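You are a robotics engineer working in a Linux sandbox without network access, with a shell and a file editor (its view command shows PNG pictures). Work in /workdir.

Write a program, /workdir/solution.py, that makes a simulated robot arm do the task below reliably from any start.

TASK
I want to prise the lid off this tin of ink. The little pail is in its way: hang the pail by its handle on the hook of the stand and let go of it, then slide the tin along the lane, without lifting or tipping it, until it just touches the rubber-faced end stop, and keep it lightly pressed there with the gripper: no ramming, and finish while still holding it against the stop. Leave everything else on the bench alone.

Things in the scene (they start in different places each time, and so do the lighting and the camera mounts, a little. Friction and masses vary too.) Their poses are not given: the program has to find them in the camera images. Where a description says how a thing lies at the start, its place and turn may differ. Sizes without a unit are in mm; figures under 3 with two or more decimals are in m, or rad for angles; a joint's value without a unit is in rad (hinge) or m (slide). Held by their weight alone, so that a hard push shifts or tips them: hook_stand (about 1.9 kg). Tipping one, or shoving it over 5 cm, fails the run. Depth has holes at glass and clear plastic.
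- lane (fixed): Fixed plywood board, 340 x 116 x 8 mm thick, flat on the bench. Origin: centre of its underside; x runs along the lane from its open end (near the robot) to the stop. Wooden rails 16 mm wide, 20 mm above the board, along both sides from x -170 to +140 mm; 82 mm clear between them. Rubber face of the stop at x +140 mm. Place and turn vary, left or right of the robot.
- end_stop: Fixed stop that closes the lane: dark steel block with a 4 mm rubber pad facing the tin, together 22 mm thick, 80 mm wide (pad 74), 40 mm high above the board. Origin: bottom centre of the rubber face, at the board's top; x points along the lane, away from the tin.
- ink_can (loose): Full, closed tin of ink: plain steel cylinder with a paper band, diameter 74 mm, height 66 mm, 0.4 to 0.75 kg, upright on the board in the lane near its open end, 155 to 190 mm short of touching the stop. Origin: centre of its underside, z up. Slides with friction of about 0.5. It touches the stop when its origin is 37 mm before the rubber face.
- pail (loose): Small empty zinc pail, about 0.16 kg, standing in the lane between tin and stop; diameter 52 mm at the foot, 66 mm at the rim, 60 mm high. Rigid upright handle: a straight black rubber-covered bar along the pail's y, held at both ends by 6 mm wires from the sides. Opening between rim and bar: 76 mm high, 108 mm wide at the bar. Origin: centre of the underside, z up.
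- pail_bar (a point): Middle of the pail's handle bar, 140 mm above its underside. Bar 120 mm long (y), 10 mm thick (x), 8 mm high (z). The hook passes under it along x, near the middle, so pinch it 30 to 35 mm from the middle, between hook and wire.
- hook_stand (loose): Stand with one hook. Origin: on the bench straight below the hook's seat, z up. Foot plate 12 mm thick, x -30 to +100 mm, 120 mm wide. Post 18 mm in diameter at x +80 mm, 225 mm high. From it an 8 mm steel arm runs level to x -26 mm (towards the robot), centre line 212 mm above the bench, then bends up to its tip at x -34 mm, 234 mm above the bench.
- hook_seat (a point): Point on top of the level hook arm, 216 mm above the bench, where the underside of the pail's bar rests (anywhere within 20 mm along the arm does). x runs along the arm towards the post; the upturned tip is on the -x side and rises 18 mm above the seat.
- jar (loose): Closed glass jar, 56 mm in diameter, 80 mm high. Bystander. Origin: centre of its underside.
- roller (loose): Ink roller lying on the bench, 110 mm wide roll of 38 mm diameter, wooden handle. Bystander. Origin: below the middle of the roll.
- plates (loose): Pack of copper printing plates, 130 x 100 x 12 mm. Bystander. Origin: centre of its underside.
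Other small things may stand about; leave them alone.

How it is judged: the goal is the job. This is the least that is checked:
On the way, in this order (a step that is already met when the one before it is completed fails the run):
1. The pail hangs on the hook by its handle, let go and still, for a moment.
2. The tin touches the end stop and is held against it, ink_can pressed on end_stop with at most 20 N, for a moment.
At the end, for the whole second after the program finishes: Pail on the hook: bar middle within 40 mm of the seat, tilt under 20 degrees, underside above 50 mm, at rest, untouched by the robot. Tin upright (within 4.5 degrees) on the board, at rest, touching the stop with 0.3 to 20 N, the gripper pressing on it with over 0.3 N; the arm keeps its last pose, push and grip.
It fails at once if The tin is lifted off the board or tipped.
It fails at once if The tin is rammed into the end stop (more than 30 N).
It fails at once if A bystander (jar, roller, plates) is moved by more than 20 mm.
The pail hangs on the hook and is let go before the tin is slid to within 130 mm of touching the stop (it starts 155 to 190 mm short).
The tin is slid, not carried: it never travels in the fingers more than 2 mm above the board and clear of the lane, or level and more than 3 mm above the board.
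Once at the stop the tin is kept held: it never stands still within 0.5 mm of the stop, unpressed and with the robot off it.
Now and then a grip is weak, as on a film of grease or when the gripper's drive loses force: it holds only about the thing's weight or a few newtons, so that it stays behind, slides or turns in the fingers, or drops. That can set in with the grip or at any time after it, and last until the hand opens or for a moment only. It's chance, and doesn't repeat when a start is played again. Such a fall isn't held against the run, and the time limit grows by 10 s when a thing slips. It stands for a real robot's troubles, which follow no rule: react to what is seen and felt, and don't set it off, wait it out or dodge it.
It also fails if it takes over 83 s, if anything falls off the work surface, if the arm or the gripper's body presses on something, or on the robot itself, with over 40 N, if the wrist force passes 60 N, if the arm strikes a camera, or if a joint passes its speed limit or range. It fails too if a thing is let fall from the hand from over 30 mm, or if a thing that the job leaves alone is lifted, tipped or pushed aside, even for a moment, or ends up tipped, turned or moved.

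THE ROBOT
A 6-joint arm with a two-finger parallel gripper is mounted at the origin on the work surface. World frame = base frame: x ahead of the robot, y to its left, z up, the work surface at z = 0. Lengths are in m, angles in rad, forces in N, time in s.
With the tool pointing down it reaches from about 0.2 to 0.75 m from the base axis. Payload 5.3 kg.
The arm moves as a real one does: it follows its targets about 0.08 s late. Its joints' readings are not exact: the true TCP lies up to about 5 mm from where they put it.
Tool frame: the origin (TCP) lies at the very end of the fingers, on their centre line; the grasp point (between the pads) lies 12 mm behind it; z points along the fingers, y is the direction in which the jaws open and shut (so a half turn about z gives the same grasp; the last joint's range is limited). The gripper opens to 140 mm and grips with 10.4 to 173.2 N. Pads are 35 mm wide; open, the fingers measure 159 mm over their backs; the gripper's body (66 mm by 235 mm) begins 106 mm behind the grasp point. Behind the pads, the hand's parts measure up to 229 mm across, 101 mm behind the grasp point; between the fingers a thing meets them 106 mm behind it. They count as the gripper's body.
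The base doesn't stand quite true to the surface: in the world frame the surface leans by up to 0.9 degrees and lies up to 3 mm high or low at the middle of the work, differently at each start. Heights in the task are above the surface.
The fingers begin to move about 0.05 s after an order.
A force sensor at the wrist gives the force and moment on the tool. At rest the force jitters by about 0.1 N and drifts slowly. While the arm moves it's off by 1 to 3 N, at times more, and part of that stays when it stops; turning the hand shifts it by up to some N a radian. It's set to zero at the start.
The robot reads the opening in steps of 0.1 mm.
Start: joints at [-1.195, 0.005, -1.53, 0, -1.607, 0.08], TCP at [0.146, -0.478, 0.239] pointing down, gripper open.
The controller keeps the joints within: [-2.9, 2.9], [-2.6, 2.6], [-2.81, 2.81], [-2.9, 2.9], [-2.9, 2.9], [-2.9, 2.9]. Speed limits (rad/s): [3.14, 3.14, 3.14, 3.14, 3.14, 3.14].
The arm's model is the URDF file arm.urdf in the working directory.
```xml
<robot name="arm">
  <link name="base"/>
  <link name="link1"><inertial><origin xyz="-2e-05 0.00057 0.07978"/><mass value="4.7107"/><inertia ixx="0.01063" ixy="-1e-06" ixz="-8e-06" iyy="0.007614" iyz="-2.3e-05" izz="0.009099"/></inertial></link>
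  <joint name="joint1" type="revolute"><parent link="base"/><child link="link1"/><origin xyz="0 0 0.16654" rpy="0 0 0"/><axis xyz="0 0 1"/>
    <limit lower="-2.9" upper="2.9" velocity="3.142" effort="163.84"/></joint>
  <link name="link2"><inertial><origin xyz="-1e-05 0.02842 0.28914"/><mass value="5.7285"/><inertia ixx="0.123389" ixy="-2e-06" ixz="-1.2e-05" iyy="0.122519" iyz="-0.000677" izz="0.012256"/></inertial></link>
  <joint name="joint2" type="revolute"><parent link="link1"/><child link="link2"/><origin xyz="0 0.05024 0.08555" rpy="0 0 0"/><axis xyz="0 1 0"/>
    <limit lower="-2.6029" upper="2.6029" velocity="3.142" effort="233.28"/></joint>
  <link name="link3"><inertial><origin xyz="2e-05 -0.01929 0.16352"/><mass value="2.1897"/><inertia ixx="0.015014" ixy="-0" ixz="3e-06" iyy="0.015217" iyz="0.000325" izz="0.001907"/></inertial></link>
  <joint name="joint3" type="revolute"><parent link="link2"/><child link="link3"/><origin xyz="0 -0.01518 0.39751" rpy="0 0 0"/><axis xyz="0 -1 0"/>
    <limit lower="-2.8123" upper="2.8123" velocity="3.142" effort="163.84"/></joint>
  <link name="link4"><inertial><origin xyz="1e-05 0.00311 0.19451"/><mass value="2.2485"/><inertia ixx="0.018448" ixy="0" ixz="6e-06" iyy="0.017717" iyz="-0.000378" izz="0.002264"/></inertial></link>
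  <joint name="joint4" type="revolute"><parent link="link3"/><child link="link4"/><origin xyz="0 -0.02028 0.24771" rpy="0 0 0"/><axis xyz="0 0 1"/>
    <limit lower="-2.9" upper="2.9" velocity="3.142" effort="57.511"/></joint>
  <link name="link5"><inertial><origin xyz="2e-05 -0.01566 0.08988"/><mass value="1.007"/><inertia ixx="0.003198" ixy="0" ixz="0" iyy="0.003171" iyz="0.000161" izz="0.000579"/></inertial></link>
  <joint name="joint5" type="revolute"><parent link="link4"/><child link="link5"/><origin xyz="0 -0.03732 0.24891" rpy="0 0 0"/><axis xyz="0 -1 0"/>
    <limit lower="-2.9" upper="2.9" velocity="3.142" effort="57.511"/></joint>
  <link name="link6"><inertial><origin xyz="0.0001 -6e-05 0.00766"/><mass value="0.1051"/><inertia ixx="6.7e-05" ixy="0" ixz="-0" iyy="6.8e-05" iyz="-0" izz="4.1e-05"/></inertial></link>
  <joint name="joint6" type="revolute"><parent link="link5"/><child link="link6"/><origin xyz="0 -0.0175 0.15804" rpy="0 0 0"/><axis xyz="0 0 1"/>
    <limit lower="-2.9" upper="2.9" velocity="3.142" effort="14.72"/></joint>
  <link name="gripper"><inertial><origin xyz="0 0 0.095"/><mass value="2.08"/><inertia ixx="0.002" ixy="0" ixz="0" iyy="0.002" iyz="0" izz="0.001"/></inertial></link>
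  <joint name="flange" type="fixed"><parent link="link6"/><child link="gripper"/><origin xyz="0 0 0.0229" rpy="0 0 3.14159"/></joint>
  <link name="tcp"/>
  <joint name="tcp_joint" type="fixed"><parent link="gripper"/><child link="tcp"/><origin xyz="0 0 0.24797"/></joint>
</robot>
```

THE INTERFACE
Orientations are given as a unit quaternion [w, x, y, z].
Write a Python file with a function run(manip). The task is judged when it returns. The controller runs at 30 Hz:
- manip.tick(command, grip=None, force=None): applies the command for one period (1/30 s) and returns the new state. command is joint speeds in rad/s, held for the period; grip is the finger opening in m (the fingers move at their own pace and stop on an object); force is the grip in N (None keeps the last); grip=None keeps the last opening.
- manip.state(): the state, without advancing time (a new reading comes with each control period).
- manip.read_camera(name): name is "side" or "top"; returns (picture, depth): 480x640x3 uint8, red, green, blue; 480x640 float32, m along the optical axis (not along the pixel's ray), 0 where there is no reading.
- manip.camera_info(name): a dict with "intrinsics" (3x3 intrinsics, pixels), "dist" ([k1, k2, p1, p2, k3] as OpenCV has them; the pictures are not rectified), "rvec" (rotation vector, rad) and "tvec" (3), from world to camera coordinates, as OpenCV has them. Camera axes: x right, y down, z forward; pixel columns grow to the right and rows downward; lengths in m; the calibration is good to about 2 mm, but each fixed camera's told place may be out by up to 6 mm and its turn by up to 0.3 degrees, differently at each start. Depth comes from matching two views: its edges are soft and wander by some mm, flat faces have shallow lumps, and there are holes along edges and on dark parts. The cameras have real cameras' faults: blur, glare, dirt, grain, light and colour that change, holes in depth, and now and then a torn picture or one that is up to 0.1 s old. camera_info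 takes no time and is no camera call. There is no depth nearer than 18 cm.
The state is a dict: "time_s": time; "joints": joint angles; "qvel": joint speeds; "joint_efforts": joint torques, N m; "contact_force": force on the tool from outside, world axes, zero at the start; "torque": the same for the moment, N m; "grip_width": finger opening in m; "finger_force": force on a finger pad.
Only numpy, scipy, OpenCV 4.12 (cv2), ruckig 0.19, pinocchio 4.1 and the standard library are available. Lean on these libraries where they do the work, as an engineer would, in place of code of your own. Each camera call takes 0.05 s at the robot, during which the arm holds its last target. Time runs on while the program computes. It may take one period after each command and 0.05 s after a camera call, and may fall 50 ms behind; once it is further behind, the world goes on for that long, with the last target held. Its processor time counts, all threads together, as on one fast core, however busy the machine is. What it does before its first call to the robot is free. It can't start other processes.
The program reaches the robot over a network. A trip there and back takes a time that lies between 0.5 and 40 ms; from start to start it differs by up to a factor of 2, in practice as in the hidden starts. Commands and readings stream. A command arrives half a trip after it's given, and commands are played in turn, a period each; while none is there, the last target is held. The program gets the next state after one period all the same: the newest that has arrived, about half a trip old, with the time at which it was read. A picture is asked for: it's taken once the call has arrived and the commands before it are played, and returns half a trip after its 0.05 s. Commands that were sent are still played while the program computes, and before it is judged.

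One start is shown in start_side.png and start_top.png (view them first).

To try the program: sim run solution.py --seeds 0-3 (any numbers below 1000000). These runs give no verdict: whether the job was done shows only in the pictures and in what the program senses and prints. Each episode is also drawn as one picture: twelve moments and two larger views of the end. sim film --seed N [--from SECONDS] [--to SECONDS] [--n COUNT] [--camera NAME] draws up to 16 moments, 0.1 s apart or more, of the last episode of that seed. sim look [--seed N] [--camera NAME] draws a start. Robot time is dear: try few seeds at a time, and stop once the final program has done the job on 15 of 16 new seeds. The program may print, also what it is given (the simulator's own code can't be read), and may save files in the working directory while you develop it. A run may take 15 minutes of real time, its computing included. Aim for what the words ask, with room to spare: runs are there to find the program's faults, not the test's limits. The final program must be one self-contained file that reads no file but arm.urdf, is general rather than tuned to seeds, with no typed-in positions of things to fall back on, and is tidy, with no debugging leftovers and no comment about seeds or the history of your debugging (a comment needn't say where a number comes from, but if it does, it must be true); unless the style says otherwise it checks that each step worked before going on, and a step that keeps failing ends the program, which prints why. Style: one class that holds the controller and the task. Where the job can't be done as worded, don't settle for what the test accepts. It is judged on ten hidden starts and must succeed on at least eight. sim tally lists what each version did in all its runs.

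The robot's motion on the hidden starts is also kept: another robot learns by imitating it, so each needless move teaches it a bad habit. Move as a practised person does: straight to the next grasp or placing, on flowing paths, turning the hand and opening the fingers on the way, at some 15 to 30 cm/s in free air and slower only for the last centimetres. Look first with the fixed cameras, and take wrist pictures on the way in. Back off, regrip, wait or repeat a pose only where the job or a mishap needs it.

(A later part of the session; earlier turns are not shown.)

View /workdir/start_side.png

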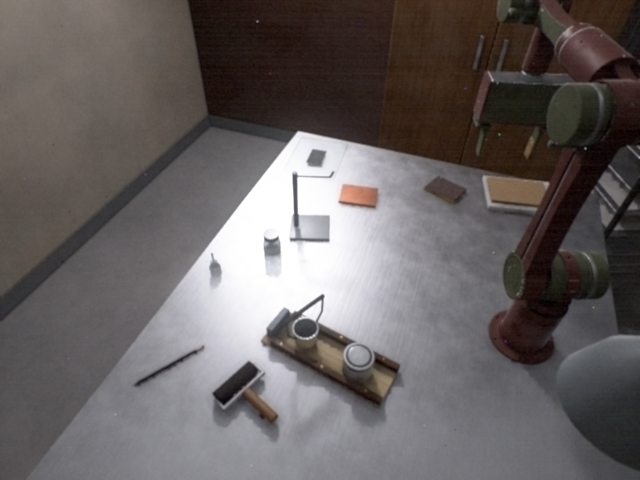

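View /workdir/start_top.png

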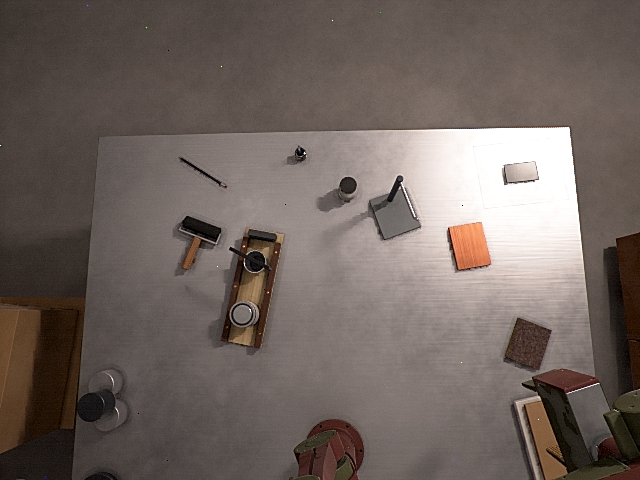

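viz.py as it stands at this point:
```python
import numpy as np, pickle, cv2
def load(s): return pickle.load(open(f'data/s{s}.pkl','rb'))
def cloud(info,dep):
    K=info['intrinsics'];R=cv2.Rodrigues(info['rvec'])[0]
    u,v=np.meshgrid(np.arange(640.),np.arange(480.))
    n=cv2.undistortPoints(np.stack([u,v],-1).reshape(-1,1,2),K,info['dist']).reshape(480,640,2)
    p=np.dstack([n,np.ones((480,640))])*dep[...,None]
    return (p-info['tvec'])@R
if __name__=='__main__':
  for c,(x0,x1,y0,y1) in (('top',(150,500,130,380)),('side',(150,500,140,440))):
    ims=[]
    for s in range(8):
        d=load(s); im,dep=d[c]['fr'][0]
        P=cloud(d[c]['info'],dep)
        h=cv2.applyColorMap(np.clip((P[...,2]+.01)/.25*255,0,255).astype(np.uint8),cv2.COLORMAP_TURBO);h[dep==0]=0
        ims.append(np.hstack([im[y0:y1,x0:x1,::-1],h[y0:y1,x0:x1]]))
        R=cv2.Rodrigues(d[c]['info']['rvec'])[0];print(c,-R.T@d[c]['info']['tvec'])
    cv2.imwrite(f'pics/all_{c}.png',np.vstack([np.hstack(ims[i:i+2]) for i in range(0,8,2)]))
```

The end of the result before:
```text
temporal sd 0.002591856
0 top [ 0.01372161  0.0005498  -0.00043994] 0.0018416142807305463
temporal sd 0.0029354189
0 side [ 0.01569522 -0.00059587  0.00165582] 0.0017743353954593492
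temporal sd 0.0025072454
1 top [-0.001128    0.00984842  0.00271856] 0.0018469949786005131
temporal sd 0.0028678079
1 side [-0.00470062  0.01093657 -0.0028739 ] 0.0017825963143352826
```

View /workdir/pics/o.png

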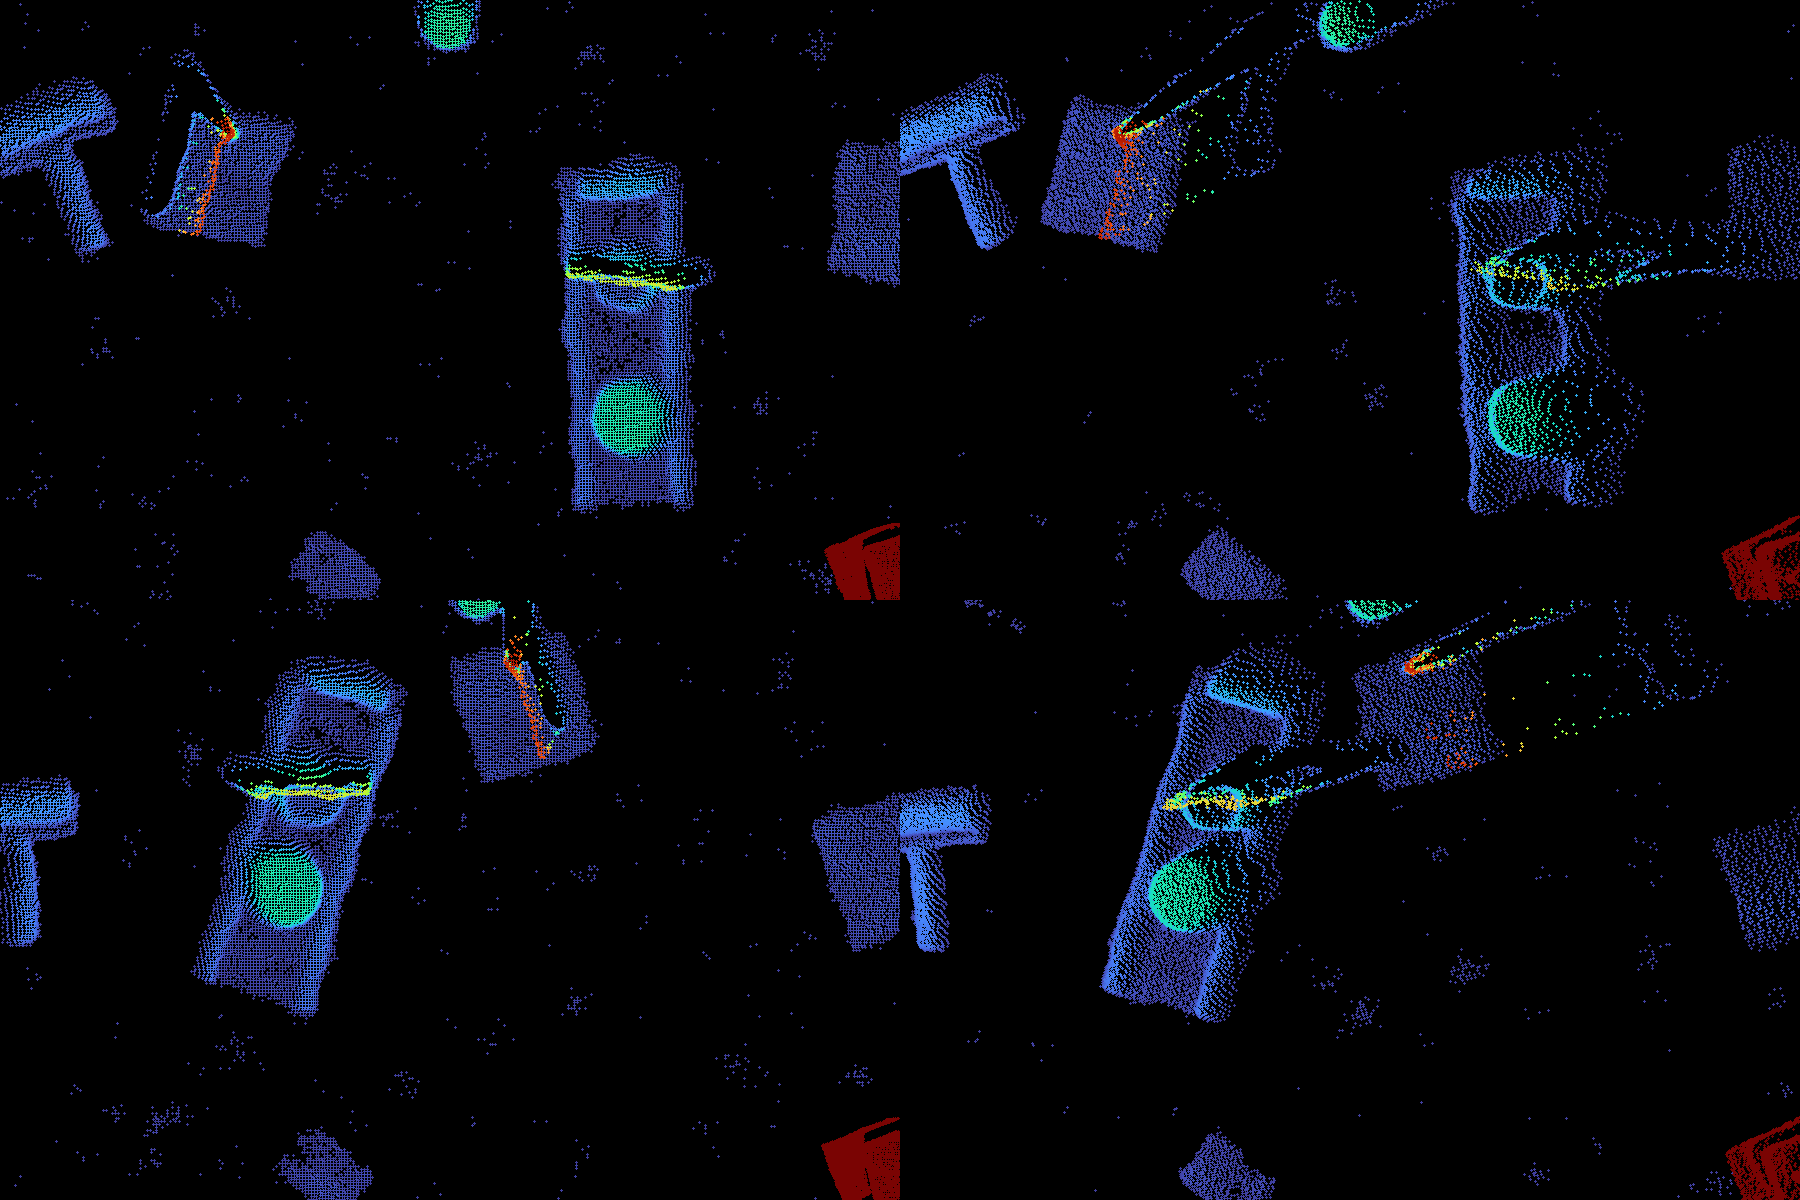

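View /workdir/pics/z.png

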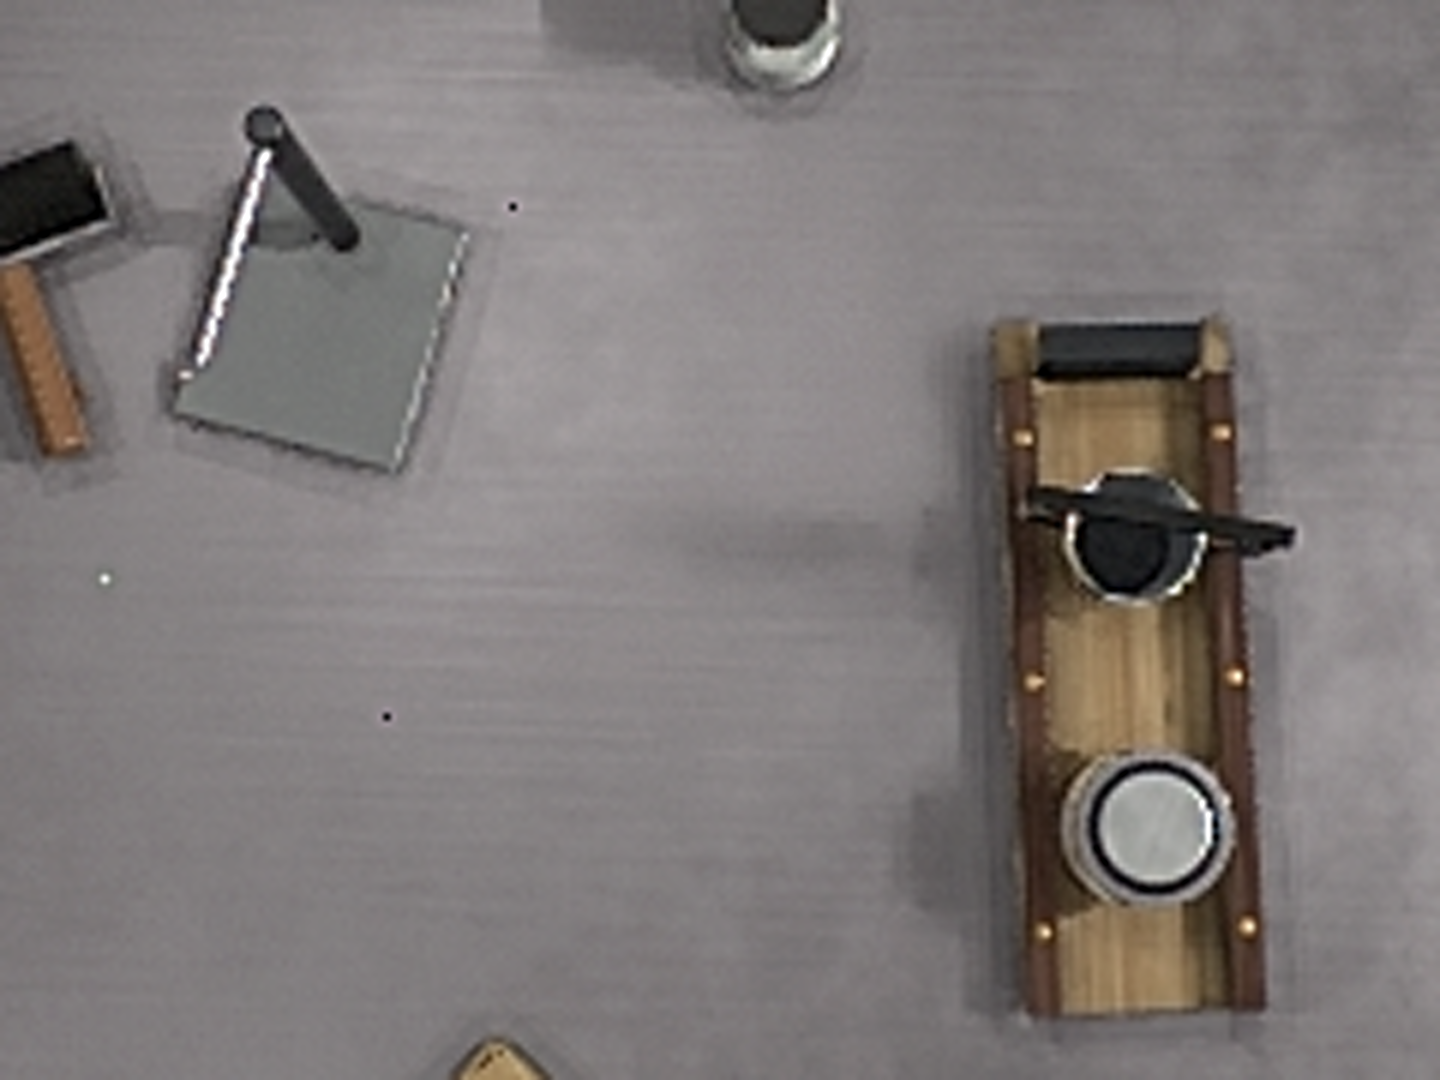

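```bash
cd /workdir; cat > vision.py <<'E'
from types import SimpleNamespace

import cv2
import numpy as np
import pinocchio as pin
from scipy import ndimage, optimize
from scipy.spatial.transform import Rotation

DT = 1 / 30
UP = np.array([0.0, 0.0, 1.0])

# Sizes from the task, m.
BOARD = 0.008
STOP_X = 0.140
TIN_RADIUS = 0.037
TIN_TOP = BOARD + 0.066
BAR_HEIGHT = 0.140
BAR_HALF_HEIGHT = 0.004
SEAT_HEIGHT = 0.216


# ---------------------------------------------------------------- geometry
# A flat pose is (x, y, yaw) on the bench.

def turn(yaw):
    c, s = np.cos(yaw), np.sin(yaw)
    return np.array([[c, -s, 0], [s, c, 0], [0, 0, 1]])


def place(pose, points):
    """Points of a thing -> world x, y and height above the bench."""
    return np.asarray(points, float) @ turn(pose[2]).T + [pose[0], pose[1], 0]


def unplace(pose, points):
    return (np.asarray(points, float) - [pose[0], pose[1], 0]) @ turn(pose[2])


def unit(v):
    return v / np.linalg.norm(v, axis=-1, keepdims=True)


# ---------------------------------------------------------------- models
# Patches (x0, x1, y0, y1, lowest, highest, weight) are faces to look for in depth.
# Outlines are rows of (point, tangent, offset to the silhouette), to look for in colour.

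def edge(a, b, offset=0.0):
    a, b = np.array(a, float), np.array(b, float)
    n = max(3, int(np.linalg.norm(b - a) / 0.004))
    points = a + np.outer((np.arange(n) + 0.5) / n, b - a)
    return np.c_[points, np.tile(unit(b - a), (n, 1)), np.full(n, offset)]


def rod(a, b, radius):
    return np.vstack([edge(a, b, radius), edge(a, b, -radius)])


def rectangle(x0, x1, y0, y1, z):
    corners = [(x0, y0, z), (x1, y0, z), (x1, y1, z), (x0, y1, z)]
    return np.vstack([edge(corners[i - 1], corners[i]) for i in range(4)])


def circle(radius, z, n=48):
    a = np.arange(n) * 2 * np.pi / n
    c, s, zero = np.cos(a), np.sin(a), np.zeros(n)
    return np.c_[radius * c, radius * s, zero + z, -s, c, zero, zero]


LANE_PATCHES = [(-0.17, 0.14, 0.041, 0.057, 0.017, 0.036, 0.35),
                (-0.17, 0.14, -0.057, -0.041, 0.017, 0.036, 0.35),
                (-0.17, 0.13, -0.03, 0.03, 0.004, 0.015, 0.15),
                (0.14, 0.162, -0.04, 0.04, 0.034, 0.056, 0.15)]
LANE_OUTLINE = np.vstack([rectangle(-0.17, 0.14, 0.041, 0.057, 0.028),
                          rectangle(-0.17, 0.14, -0.057, -0.041, 0.028),
                          rectangle(0.14, 0.162, -0.04, 0.04, 0.048),
                          edge((0.17, -0.058, BOARD), (0.17, 0.058, BOARD)),
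                          edge((0.14, -0.037, BOARD), (0.14, 0.037, BOARD))])
STAND_PATCHES = [(-0.034, 0.089, -0.005, 0.005, 0.19, 0.245, 0.5),
                 (0.07, 0.09, -0.01, 0.01, 0.10, 0.18, 0.15),
                 (-0.03, 0.10, -0.06, 0.06, 0.007, 0.018, 0.35)]
STAND_OUTLINE = np.vstack([rectangle(-0.03, 0.10, -0.06, 0.06, 0.012),
                           rod((0.08, 0, 0.02), (0.08, 0, 0.22), 0.009),
                           circle(0.009, 0.225, 12),
                           rod((-0.026, 0, 0.212), (0.07, 0, 0.212), 0.004),
                           rod((-0.026, 0, 0.212), (-0.034, 0, 0.234), 0.004)])
TIN_PATCHES = [(-0.035, 0.035, -0.035, 0.035, TIN_TOP - 0.012, TIN_TOP + 0.01, 1.0)]
TIN_OUTLINE = np.vstack([circle(TIN_RADIUS, TIN_TOP), rod((0, 0, 0.035), (0, 0, TIN_TOP), TIN_RADIUS)])
PAIL_PATCHES = [(-0.005, 0.005, -0.06, 0.06, 0.12, 0.165, 0.75),
                (-0.033, 0.033, -0.033, 0.033, 0.025, 0.075, 0.25)]
PAIL_OUTLINE = np.vstack([rod((0, -0.06, BAR_HEIGHT), (0, 0.06, BAR_HEIGHT), 0.0055),
                          edge((-0.005, -0.06, BAR_HEIGHT), (0.005, -0.06, BAR_HEIGHT)),
                          edge((-0.005, 0.06, BAR_HEIGHT), (0.005, 0.06, BAR_HEIGHT)),
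                          circle(0.032, 0.06)])


# ---------------------------------------------------------------- vision

def make_camera(info):
    rotation = cv2.Rodrigues(np.asarray(info["rvec"], float))[0]
    pixels = np.stack(np.meshgrid(np.arange(640.0), np.arange(480.0)), -1).reshape(-1, 1, 2)
    rays = cv2.undistortPoints(pixels, info["intrinsics"], info["dist"])[:, 0]
    return SimpleNamespace(info=info, centre=-rotation.T @ info["tvec"], bench=None,
                           rays=np.c_[rays, np.ones(len(rays))] @ rotation)


def bench_z(bench, points):
    return points[..., :2] @ bench[:2] + bench[2]


def fit_bench(points):
    """Plane z = a x + b y + c through the bare bench."""
    bench = np.zeros(3)
    for band in (0.025, 0.01, 0.005, 0.004):
        near = points[abs(points[:, 2] - bench_z(bench, points)) < band]
        bench = np.linalg.lstsq(np.c_[near[:, :2], np.ones(len(near))], near[:, 2], rcond=None)[0]
    return bench


def make_view(camera, frames):
    """Merge frames into colour gradients and a cloud of (x, y, height above the bench)."""
    depths = np.sort([depth.ravel() for _, depth in frames], axis=0)
    valid = (depths > 0).sum(0)
    depth = depths[len(frames) - 1 - valid // 2, np.arange(depths.shape[1])]
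    cloud = camera.centre + camera.rays * depth[:, None]
    reach = np.hypot(cloud[:, 0], cloud[:, 1])
    cloud = cloud[(cloud[:, 0] > 0.05) & (reach > 0.17) & (reach < 0.9) & (abs(cloud[:, 2] - 0.12) < 0.16)]
    if camera.bench is None:
        camera.bench = fit_bench(cloud[::5])
    cloud[:, 2] -= bench_z(camera.bench, cloud)
    picture = np.sort([picture for picture, _ in frames], axis=0)[len(frames) // 2]
    picture = cv2.GaussianBlur(picture.astype(np.float32), (0, 0), 0.7)
    gradients = [cv2.Sobel(picture, cv2.CV_32F, dx, 1 - dx, scale=1 / 8) for dx in (1, 0)]
    return SimpleNamespace(camera=camera, cloud=cloud, gradients=gradients)


def project(camera, points):
    """Pixels of points given as x, y and height above the bench."""
    world = points + np.outer(bench_z(camera.bench, points), UP)
    info = camera.info
    return cv2.projectPoints(world, info["rvec"], info["tvec"], info["intrinsics"], info["dist"])[0][:, 0]


def search(cloud, patches, yaws, cell=0.004):
    """The flat pose at which the cloud best fills the patches, and the share that it fills."""
    layers = [cloud[(cloud[:, 2] > p[4]) & (cloud[:, 2] < p[5]), :2] for p in patches]
    best, best_share = None, 0.0
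    if len(layers[0]) == 0:
        return best, best_share
    margin = int(np.abs(np.array(patches)[:, :4]).max() / cell) + 2
    for yaw in yaws:
        axes = turn(yaw)[:2, :2]
        cells = [np.floor(layer @ axes / cell).astype(int) for layer in layers]
        low = cells[0].min(0) - 2 * margin
        shape = cells[0].max(0) + 2 * margin - low
        nx, ny = shape - 2 * margin
        share = np.zeros((nx, ny), np.float32)
        for patch, ij in zip(patches, cells):
            filled = np.zeros(shape, np.uint8)
            filled[tuple(np.clip(ij - low, 0, shape - 1).T)] = 1
            x0, x1, y0, y1 = np.round(np.array(patch[:4]) / cell).astype(int) + margin
            mean = cv2.boxFilter(filled, cv2.CV_32F, (y1 - y0, x1 - x0), anchor=(0, 0))
            share += patch[6] * mean[x0:x0 + nx, y0:y0 + ny]
        peak = np.unravel_index(share.argmax(), share.shape)
        if share[peak] > best_share:
            best, best_share = np.r_[axes @ ((low + margin + peak) * cell), yaw], share[peak]
    return best, best_share


def edge_strength(view, outline, origin, rotation):
    """How well an outline, put at a pose, lies on the picture's edges."""
    points = outline[:, :3] @ rotation.T + origin
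    tangents = outline[:, 3:6] @ rotation.T
    points += outline[:, 6:] * unit(np.cross(tangents, points - view.camera.centre))
    at, ahead = np.split(project(view.camera, np.vstack([points, points + 0.001 * tangents])), 2)
    along = unit(ahead - at)
    gx, gy = (cv2.remap(g, at[None].astype(np.float32), None, cv2.INTER_LINEAR)[0] for g in view.gradients)
    return np.sqrt(np.linalg.norm(gx * along[:, 1:] - gy * along[:, :1], axis=1) + 2).mean()


def refine(view, outline, pose, spread, floor=0.0):
    """Move a flat pose, by about `spread` at most, until the outline lies on the picture's edges."""
    spread = np.array(spread)
    n = len(spread)

    def moved(step):
        return pose + np.r_[step * spread, np.zeros(3 - n)]

    def cost(step):
        x, y, yaw = moved(step)
        return 0.08 * step @ step - edge_strength(view, outline, [x, y, floor], turn(yaw))

    grid = np.stack(np.meshgrid(*[np.linspace(-1, 1, k) for k in (5, 5, 3)[:n]]), -1).reshape(-1, n)
    start = min(grid, key=cost)
    options = {"initial_simplex": np.vstack([start, start + 0.3 * np.eye(n)]), "xatol": 0.03, "fatol": 0.01}
    return moved(optimize.minimize(cost, start, method="Nelder-Mead", options=options).x)
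E
cat > tv.py <<'E'
from vision import *
from viz import load
import time,sys
np.set_printoptions(precision=1,suppress=True)
rows=[]
S=np.array([1e3,1e3,57.3])
for s in range(8):
    d=load(s);t=time.process_time()
    V={c:make_view(make_camera(d[c]['info']),d[c]['fr'][:5 if c=='top' else 3]) for c in ('top','side')}
    t1=time.process_time()
    cl=V['top'].cloud;Y=np.radians(np.arange(-90,90,3))
    r={}
    r['lane']=search(cl,LANE_PATCHES,Y);r['stand']=search(cl,STAND_PATCHES,Y)
    l=unplace(r['lane'][0],cl);inl=cl[(abs(l[:,0])<.17)&(abs(l[:,1])<.08)]
    r['tin']=search(inl,TIN_PATCHES,[0]);r['pail']=search(inl,PAIL_PATCHES,Y)
    t2=time.process_time();ims=[]
    for k,o,sp,fl in (('lane',LANE_OUTLINE,(.006,.006,.03),0),('stand',STAND_OUTLINE,(.006,.006,.06),0),('tin',TIN_OUTLINE,(.005,.005),0),('pail',PAIL_OUTLINE,(.006,.006,.06),BOARD)):
        a=refine(V['top'],o,r[k][0],sp,fl);b=refine(V['side'],o,a,(.01,.01,.02)[:len(sp)],fl)
        print(s,k,'%.2f'%r[k][1],a*S,'top-coarse',(a-r[k][0])*S,'side-top',(b-a)*S, unplace(L,[*a[:2],0])*1e3 if k!='lane' else '')
        if k=='lane':L=a
        for c,p in (('top',a),('side',b)):
            cam=V[c].camera;P=place(p,o[:,:3])+[0,0,fl];T=o[:,3:6]@turn(p[2]).T
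            P+=o[:,6:]*unit(np.cross(T,P-cam.centre));u=project(cam,P)
            m=(u.min(0)+u.max(0))/2;z=230/((u.max(0)-u.min(0)).max()+12)
            im=cv2.warpAffine(d[c]['fr'][0][0][...,::-1].copy(),np.array([[z,0,115-z*m[0]],[0,z,115-z*m[1]]]),(230,230),flags=cv2.INTER_CUBIC)
            for q in np.round((u-m)*z+115).astype(int): im[q[1],q[0]]=(0,255,0); im[q[1]+1,q[0]]=(0,255,0)
            ims.append(im)
    print('time',t1-t,t2-t1,time.process_time()-t2)
    rows.append(np.hstack(ims))
cv2.imwrite('pics/f0.png',np.vstack(rows[:4]));cv2.imwrite('pics/f1.png',np.vstack(rows[4:]))
E
OMP_NUM_THREADS=1 OPENBLAS_NUM_THREADS=1 python3 tv.py
```

View /workdir/pics/f0.png

```text
0 lane 0.83 [ 464.5 -175.8    2.8] top-coarse [-1.3  0.1 -0.2] side-top [-1.   5.7 -0.3] 
0 stand 0.70 [587.5 239.1 -15.7] top-coarse [-5.2 -5.7  2.3] side-top [ 4.9  6.6 -0.2] [143.  408.4   0. ]
0 tin 0.76 [ 376.7 -178.8    0. ] top-coarse [-3.3  1.2  0. ] side-top [3.7 8.2 0. ] [-87.9   1.3   0. ]
0 pail 0.76 [ 517.9 -174.7   -8.6] top-coarse [-2.6  0.7 -2.6] side-top [-1.3 14.6 -0. ] [53.3 -1.5  0. ]
time 0.21887924400000003 0.110991163 0.19128047299999995
1 lane 0.79 [568.3 146.  -17.1] top-coarse [-1.1 -1.3  0.9] side-top [-9.5  0.1  0.3] 
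1 stand 0.66 [663.8 -86.   17.3] top-coarse [ 8.   3.7 -0.7] side-top [-9.3  1.8 -0.1] [ 159.4 -193.8    0. ]
1 tin 0.79 [512.8 163.    0. ] top-coarse [ 0.8 -1.   0. ] side-top [-7.9  0.8  0. ] [-58.1   0.    0. ]
1 pail 0.81 [602.2 139.4   1.5] top-coarse [-5.8 -0.6  1.5] side-top [-8.1  2.3  0.1] [34.3  3.7  0. ]
time 0.1891071919999998 0.11110933300000014 0.18286846999999984
2 lane 0.79 [546.4 238.2 -14.3] top-coarse [ 2.  -1.   0.7] side-top [0.4 7.4 0.3] 
2 stand 0.56 [ 569.4 -255.3  -27.6] top-coarse [ 2.4 -2.3 -0.6] side-top [-1.3 14.9  0.4] [ 143.9 -472.6    0. ]
2 tin 0.75 [477.6 254.4   0. ] top-coarse [-2.4  2.4  0. ] side-top [7.2 7.7 0. ] [-70.7  -1.3   0. ]
2 pail 0.72 [602.1 225.3  10.4] top-coarse [-4.  -1.7 -1.6] side-top [ 1.6  1.3 -0.1] [57.1  1.2  0. ]
time 0.17140895600000006 0.10657419099999998 0.1809809
3 lane 0.79 [566.7 -90.9  15.5] top-coarse [-0.5  1.4  0.5] side-top [-4.6  4.2 -0.1] 
3 stand 0.66 [557.2 224.7 -12.6] top-coarse [-0.6 -2.7  2.4] side-top [ 0.1 -9.7  0.2] [ 75.2 306.7   0. ]
3 tin 0.74 [ 485.7 -114.     0. ] top-coarse [1.7 2.  0. ] side-top [-1.3  2.4  0. ] [-84.2  -0.6   0. ]
3 pail 0.72 [627.7 -79.3  -3. ] top-coarse [-0.9  1.8  0. ] side-top [ 2.5 -5.5 -0.1] [61.9 -5.   0. ]
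time 0.16184193199999974 0.11192094299999988 0.18487674100000007
4 lane 0.79 [510.8 303.7 -14.5] top-coarse [-0.8  1.8  0.5] side-top [-0.8  1.   0.1] 
4 stand 0.69 [ 595.4 -210.8  -15.2] top-coarse [ 2.5  1.1 -3.2] side-top [-0.6 12.1  0.1] [ 210.9 -476.9    0. ]
4 tin 0.74 [439.4 321.8   0. ] top-coarse [-0.6 -2.2  0. ] side-top [6.8 1.5 0. ] [-73.7  -0.4   0. ]
4 pail 0.73 [573.1 293.5   9.6] top-coarse [-3.4 -4.4  0.6] side-top [ 1.4 -4.5 -0.1] [62.9  5.7  0. ]
time 0.14828918700000004 0.1121677430000001 0.1915001730000001
5 lane 0.77 [ 489.1 -131.    -7.6] top-coarse [ 0.2  0.8 -1.6] side-top [ 0.   4.4 -0.1] 
5 stand 0.64 [477.4 258.  -11.9] top-coarse [ 1.2 -0.7  0.1] side-top [0.3 1.6 0.6] [-63.4 384.    0. ]
5 tin 0.68 [ 430.4 -122.2    0. ] top-coarse [2.4 5.8 0. ] side-top [4.7 1.6 0. ] [-59.4   0.9   0. ]
5 pail 0.77 [ 558.3 -141.4  -14.2] top-coarse [-1.9 -1.5  3.8] side-top [-0.2  4.6  0.2] [70.  -1.1  0. ]
time 0.16224490199999986 0.11257137400000028 0.17301838599999986
6 lane 0.80 [487.7 255.7  -4.1] top-coarse [-2.5 -3.  -1.1] side-top [ 3.1  9.6 -0.2] 
6 stand 0.57 [ 452.3 -156.5    0.4] top-coarse [ 4.3 -0.5  0.4] side-top [-0.8 10.5 -0.1] [  -5.9 -413.7    0. ]
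6 tin 0.78 [406.1 254.2   0. ] top-coarse [ 2.1 -5.8  0. ] side-top [5.  2.3 0. ] [-81.3  -7.3   0. ]
6 pail 0.84 [558.6 257.6 -27.4] top-coarse [-1.6 -4.7 -0.4] side-top [-1.5 -0.7  0.1] [70.6  7.   0. ]
time 0.15532478999999988 0.103730659 0.1853125320000002
7 lane 0.81 [484.8 -96.5  -9.3] top-coarse [ 1.9  0.2 -0.3] side-top [0.4 9.2 0. ] 
7 stand 0.78 [638.5 242.8  16.8] top-coarse [ 3.6 -2.5  4.8] side-top [-2.2  8.2 -0.3] [ 97.1 359.7   0. ]
7 tin 0.70 [413.9 -86.    0. ] top-coarse [-2.1  2.   0. ] side-top [ 4.  10.2  0. ] [-71.6  -1.    0. ]
7 pail 0.83 [ 532.6 -105.2   16. ] top-coarse [-2.9  2.6 -2. ] side-top [ 2.3 14.6  0.1] [48.7 -0.9  0. ]
time 0.15358204899999972 0.11413621400000018 0.18696317199999957
```

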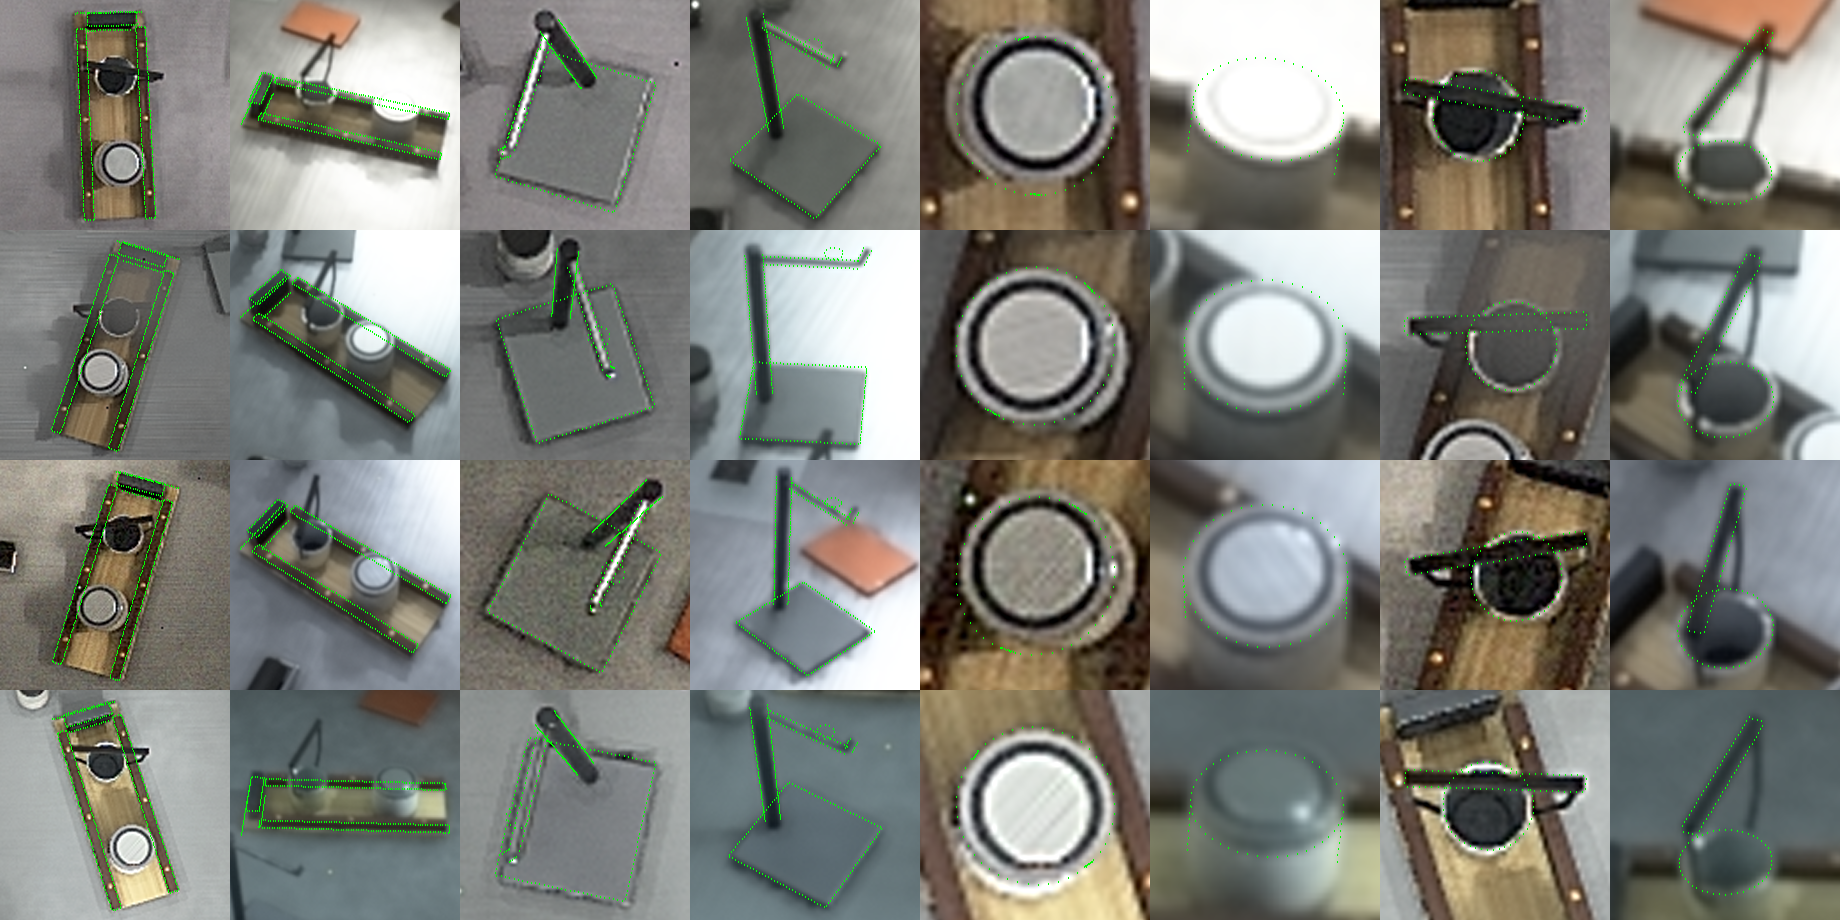

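```bash
cd /workdir; cat > v3.py <<'E'
from vision import *
from viz import load
ims=[]
for s in range(8):
    d=load(s)
    V={c:make_view(make_camera(d[c]['info']),d[c]['fr']) for c in ('top','side')}
    print(s,[ (np.round(v.camera.bench[:2]*1e3,1), round(1e3*bench_z(v.camera.bench,np.array([.5,0])),1)) for v in V.values()])
    def rect(c,o,a,b):
        u,v=np.meshgrid(np.arange(-200,200)*.0005,np.arange(200,-200,-1)*.0005)
        P=o+u.reshape(-1,1)*a+v.reshape(-1,1)*b
        m=project(V[c].camera,P).reshape(400,400,2).astype(np.float32)
        im=cv2.remap(np.median([f[0] for f in d[c]['fr']],0).astype(np.uint8)[...,::-1].copy(),m,None,cv2.INTER_CUBIC)
        im=(255*(im/255.)**.6).astype(np.uint8)
        im[::20,::20]=(0,255,0);im[200,::4]=(0,0,255);im[::4,200]=(0,0,255)
        ims.append(im)
    if s==6:
        p=(.557,.257,-.478);rect('side',place(p,[0,0,.088]),turn(p[2])[:,1],UP);rect('top',place(p,[0,0,.068]),turn(p[2])[:,1],turn(p[2])[:,0]);rect('top',np.array([.406,.258,.074]),np.array([0,-1,0]),np.array([1,0,0]));rect('side',np.array([.411,.256,.074]),np.array([0,-1,0]),np.array([1,0,0]))
    if s==3:
        p=(.6277,-.0793,-.052);rect('top',place(p,[0,0,.088]),turn(p[2])[:,1],UP);rect('top',place(p,[0,0,.068]),turn(p[2])[:,1],turn(p[2])[:,0])
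        for c in V: rect(c,np.array([0,0,.01]),np.array([0,-1.3,0]),np.array([1.3,0,0]))
cv2.imwrite('pics/z.png',np.vstack([np.hstack(ims[:4]),np.hstack(ims[4:])]))
E
python3 v3.py
```

View /workdir/pics/z.png

```text
0 [(array([13.7,  0.8]), np.float64(-0.5)), (array([15.4, -0.9]), np.float64(1.7))]
1 [(array([-0.7,  9.8]), np.float64(2.7)), (array([-4.6, 10.6]), np.float64(-2.7))]
2 [(array([ 5.7, 11. ]), np.float64(7.5)), (array([ 6.2, 12.5]), np.float64(0.1))]
3 [(array([-14.3,   4.5]), np.float64(4.1)), (array([-15.1,  -2. ]), np.float64(0.4))]
4 [(array([-11.6,  -2.9]), np.float64(-2.3)), (array([-11.1,  -0.3]), np.float64(0.2))]
5 [(array([-1.2, 13. ]), np.float64(-2.4)), (array([-0.1, 15.2]), np.float64(1.3))]
6 [(array([-9.9, -1.9]), np.float64(2.1)), (array([-6.5,  1.7]), np.float64(8.8))]
7 [(array([10.4, 11.2]), np.float64(3.8)), (array([ 7.4, 11.2]), np.float64(4.4))]
```

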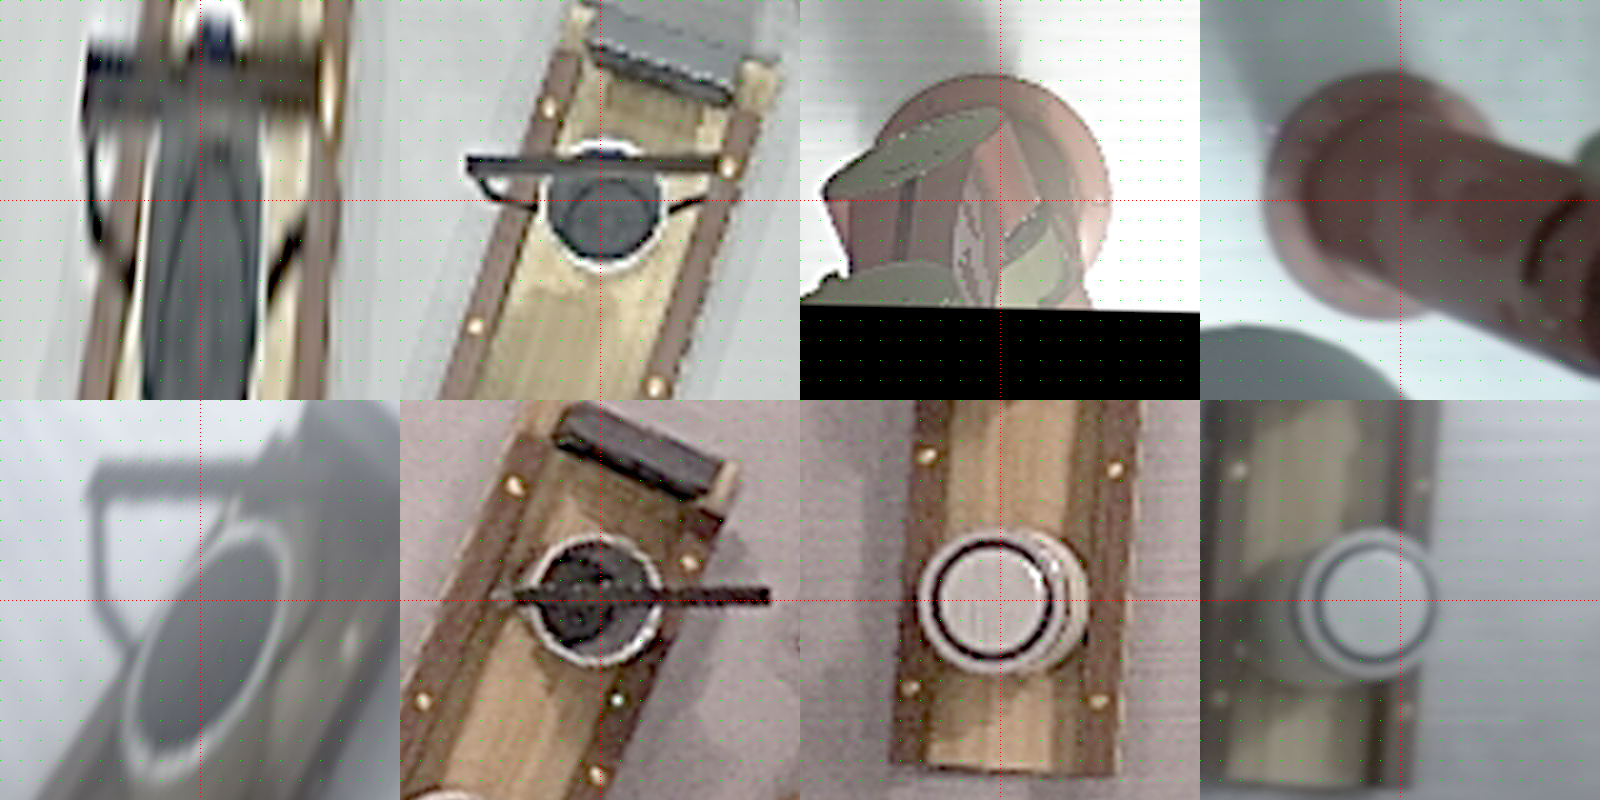

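```bash
cd /workdir; python3 - <<'E'
s=open('vision.py').read()
a=s.index('def rectangle');b=s.index('# ---------------------------------------------------------------- vision')
s=s[:a]+'''def block(x0, x1, y0, y1, z0, z1, eye):
    """Silhouette of a block: the lower edge of each side that faces the eye, else the upper."""
    corners = [(x0, y0), (x1, y0), (x1, y1), (x0, y1)]
    heights = np.where([eye[0] < x0, eye[1] < y0, eye[0] > x1, eye[1] > y1], z0, z1)
    return np.vstack([edge((*corners[i - 1], z), (*corners[i], z)) for i, z in enumerate(heights)])


def circle(radius, z, x=0.0):
    a = np.linspace(0, 2 * np.pi, int(radius / 0.001), endpoint=False)
    c, s, zero = np.cos(a), np.sin(a), np.zeros(len(a))
    return np.c_[x + radius * c, radius * s, zero + z, -s, c, zero, zero]


def lane_outline(eye):
    rails = [block(-0.17, STOP_X, y, y + 0.016, 0.0 if y * (eye[1] - y) > 0 else BOARD, 0.028, eye)
             for y in (-0.057, 0.041)]
    return np.vstack(rails + [block(STOP_X, STOP_X + 0.022, -0.04, 0.04, BOARD, 0.048, eye)])


def stand_outline(eye):
    return np.vstack([block(-0.03, 0.10, -0.06, 0.06, 0.0, 0.012, eye),
                      rod((0.08, 0, 0.02), (0.08, 0, 0.22), 0.009),
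                      circle(0.009, 0.225, x=0.08),
                      rod((-0.026, 0, 0.212), (0.07, 0, 0.212), 0.004),
                      rod((-0.026, 0, 0.212), (-0.034, 0, 0.234), 0.004)])


def tin_outline(eye):
    """The wall, its top edge and the dark groove round the lid."""
    return np.vstack([rod((0, 0, 0.035), (0, 0, TIN_TOP), TIN_RADIUS)]
                     + [circle(radius, TIN_TOP) for radius in (TIN_RADIUS, 0.031, 0.026)])


def pail_outline(eye):
    parts = [block(-0.005, 0.005, -0.06, 0.06, 0.136, 0.144, eye), circle(0.0345, 0.06), circle(0.0295, 0.06)]
    for side in (-1, 1):
        knee = (0, side * 0.056, 0.07)
        parts += [rod((0, side * 0.057, 0.134), knee, 0.003)[::2], rod(knee, (0, side * 0.036, 0.045), 0.003)[::2]]
    return np.vstack(parts)


LANE_PATCHES = [(-0.17, 0.14, 0.041, 0.057, 0.017, 0.036, 0.35),
                (-0.17, 0.14, -0.057, -0.041, 0.017, 0.036, 0.35),
                (-0.17, 0.13, -0.03, 0.03, 0.004, 0.015, 0.15),
                (0.14, 0.162, -0.04, 0.04, 0.034, 0.056, 0.15)]
STAND_PATCHES = [(-0.034, 0.089, -0.005, 0.005, 0.19, 0.245, 0.5),
                 (0.07, 0.09, -0.01, 0.01, 0.10, 0.18, 0.15),
                 (-0.03, 0.10, -0.06, 0.06, 0.007, 0.018, 0.35)]
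TIN_PATCHES = [(-0.035, 0.035, -0.035, 0.035, TIN_TOP - 0.012, TIN_TOP + 0.01, 1.0)]
PAIL_PATCHES = [(-0.005, 0.005, -0.06, 0.06, 0.12, 0.165, 0.75),
                (-0.033, 0.033, -0.033, 0.033, 0.025, 0.075, 0.25)]


'''+s[b:]
s=s.replace("    n = len(spread)\n","    n = len(spread)\n    outline = outline(unplace(pose, view.camera.centre))\n")
open('vision.py','w').write(s)
t=open('tv.py').read()
for k in ('LANE','STAND','TIN','PAIL'): t=t.replace(k+'_OUTLINE',k.lower()+'_outline')
t=t.replace("for k,o,sp","for k,of,sp").replace("],o,","],of,").replace("cam=V[c].camera;","cam=V[c].camera;o=of(unplace(p,cam.centre));")
open('tv.py','w').write(t)
E
OMP_NUM_THREADS=1 OPENBLAS_NUM_THREADS=1 python3 tv.py | grep -v time
python3 - <<'E'
import cv2
from viz import load
import numpy as np
cv2.imwrite('pics/z.png',np.hstack([cv2.resize((255*(np.median([f[0] for f in load(s)['side']['fr']],0)[20:200,450:620,::-1]/255)**.6).astype(np.uint8),None,fx=4,fy=4,interpolation=cv2.INTER_CUBIC) for s in (5,7)]))
E
```

View /workdir/pics/z.png

```text
0 lane 0.83 [ 464.3 -176.1    3. ] top-coarse [-1.5 -0.2 -0. ] side-top [-1.7  7.1 -0.5] 
0 stand 0.70 [587.8 238.6 -14.9] top-coarse [-4.8 -6.2  3.1] side-top [0.9 9.9 0.3] [144.8 407.7   0. ]
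0 tin 0.76 [ 382.  -180.1    0. ] top-coarse [ 2.  -0.1  0. ] side-top [-2.1 14.3  0. ] [-82.4   0.2   0. ]
0 pail 0.76 [ 518.3 -171.5   -8.7] top-coarse [-2.2  3.8 -2.7] side-top [-1.9 10.4  0.3] [54.1  1.7  0. ]
1 lane 0.79 [567.8 147.7 -17. ] top-coarse [-1.5  0.4  1. ] side-top [-8.7 -1.4  0.3] 
1 stand 0.66 [663.2 -87.1  18.4] top-coarse [7.4 2.7 0.4] side-top [-8.7  3.  -0.6] [ 159.7 -196.7    0. ]
1 tin 0.79 [513.1 163.5   0. ] top-coarse [ 1.1 -0.5  0. ] side-top [-7.9 -0.8  0. ] [-57.   -0.9   0. ]
1 pail 0.81 [602.4 136.3   1.3] top-coarse [-5.6 -3.7  1.3] side-top [-7.7 -0.   0.3] [36.4 -0.8  0. ]
2 lane 0.79 [546.2 240.7 -14.4] top-coarse [1.7 1.4 0.6] side-top [1.6 4.6 0.2] 
2 stand 0.56 [ 570.1 -255.6  -27.7] top-coarse [ 3.2 -2.7 -0.7] side-top [ 0.4 14.3  0. ] [ 146.8 -474.7    0. ]
2 tin 0.75 [482.4 253.4   0. ] top-coarse [2.4 1.4 0. ] side-top [2.3 7.4 0. ] [-64.9  -3.6   0. ]
2 pail 0.72 [602.2 222.6  10. ] top-coarse [-3.9 -4.4 -2. ] side-top [ 2.5  5.4 -0. ] [58.8 -3.6  0. ]
3 lane 0.79 [565.3 -92.4  15.4] top-coarse [-1.9 -0.   0.4] side-top [ 2.1 -8.5  0.1] 
3 stand 0.66 [557.4 225.  -12.7] top-coarse [-0.5 -2.4  2.3] side-top [ 0.9 -8.8  0. ] [ 76.6 308.1   0. ]
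3 tin 0.74 [ 484.9 -114.2    0. ] top-coarse [0.9 1.8 0. ] side-top [-0.8  2.5  0. ] [-83.3   0.3   0. ]
3 pail 0.72 [627.3 -77.8  -3.2] top-coarse [-1.3  3.3 -0.2] side-top [ 2.9 -8.2  0.1] [63.7 -2.4  0. ]
4 lane 0.79 [511.  306.2 -14.7] top-coarse [-0.6  4.3  0.3] side-top [-0.2 -1.3  0.4] 
4 stand 0.69 [ 596.3 -211.   -15.3] top-coarse [ 3.4  0.9 -3.3] side-top [1.5 9.1 0. ] [ 214.1 -478.4    0. ]
4 tin 0.74 [444.8 322.8   0. ] top-coarse [ 4.8 -1.2  0. ] side-top [1.2 0.4 0. ] [-68.3  -0.8   0. ]
4 pail 0.73 [573.3 293.3   9.4] top-coarse [-3.2 -4.6  0.4] side-top [ 1.  -1.6 -0. ] [63.5  3.4  0. ]
5 lane 0.77 [ 488.6 -130.5   -7.3] top-coarse [-0.3  1.3 -1.3] side-top [1.4 3.9 0. ] 
5 stand 0.64 [478.8 258.9 -10.8] top-coarse [2.6 0.3 1.2] side-top [ 0.5 -6.7  0.5] [-59.1 385.1   0. ]
5 tin 0.68 [ 434.4 -123.6    0. ] top-coarse [6.4 4.4 0. ] side-top [ 1.2 -0.5  0. ] [-54.7  -0.    0. ]
5 pail 0.77 [ 558.2 -138.1  -14.7] top-coarse [-2.   1.9  3.3] side-top [-0.5  1.5 -0. ] [69.9  1.3  0. ]
6 lane 0.80 [487.4 259.   -3.9] top-coarse [-2.8  0.3 -0.9] side-top [ 1.   6.9 -0.3] 
6 stand 0.57 [ 452.3 -156.9    0.7] top-coarse [ 4.3 -0.9  0.7] side-top [-0.8 12.1 -0. ] [  -6.6 -417.3    0. ]
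6 tin 0.78 [406.1 261.5   0. ] top-coarse [2.1 1.5 0. ] side-top [3.3 7.2 0. ] [-81.3  -3.    0. ]
6 pail 0.84 [557.1 254.1 -27.2] top-coarse [-3.  -8.1 -0.2] side-top [2.2 7.3 0.3] [69.9 -0.1  0. ]
7 lane 0.81 [484.6 -96.3  -8.8] top-coarse [1.7 0.4 0.2] side-top [ 1.3 10.3 -0.1] 
7 stand 0.78 [635.7 241.2  16.7] top-coarse [ 0.9 -4.2  4.7] side-top [ 0.6 10.9 -0.3] [ 97.7 356.6   0. ]
7 tin 0.70 [414.7 -86.1   0. ] top-coarse [-1.3  1.9  0. ] side-top [ 2.9 14.6  0. ] [-70.6  -0.6   0. ]
7 pail 0.83 [ 533.2 -107.2   16.3] top-coarse [-2.3  0.6 -1.7] side-top [ 5.5  4.  -0. ] [49.8 -3.3  0. ]
```

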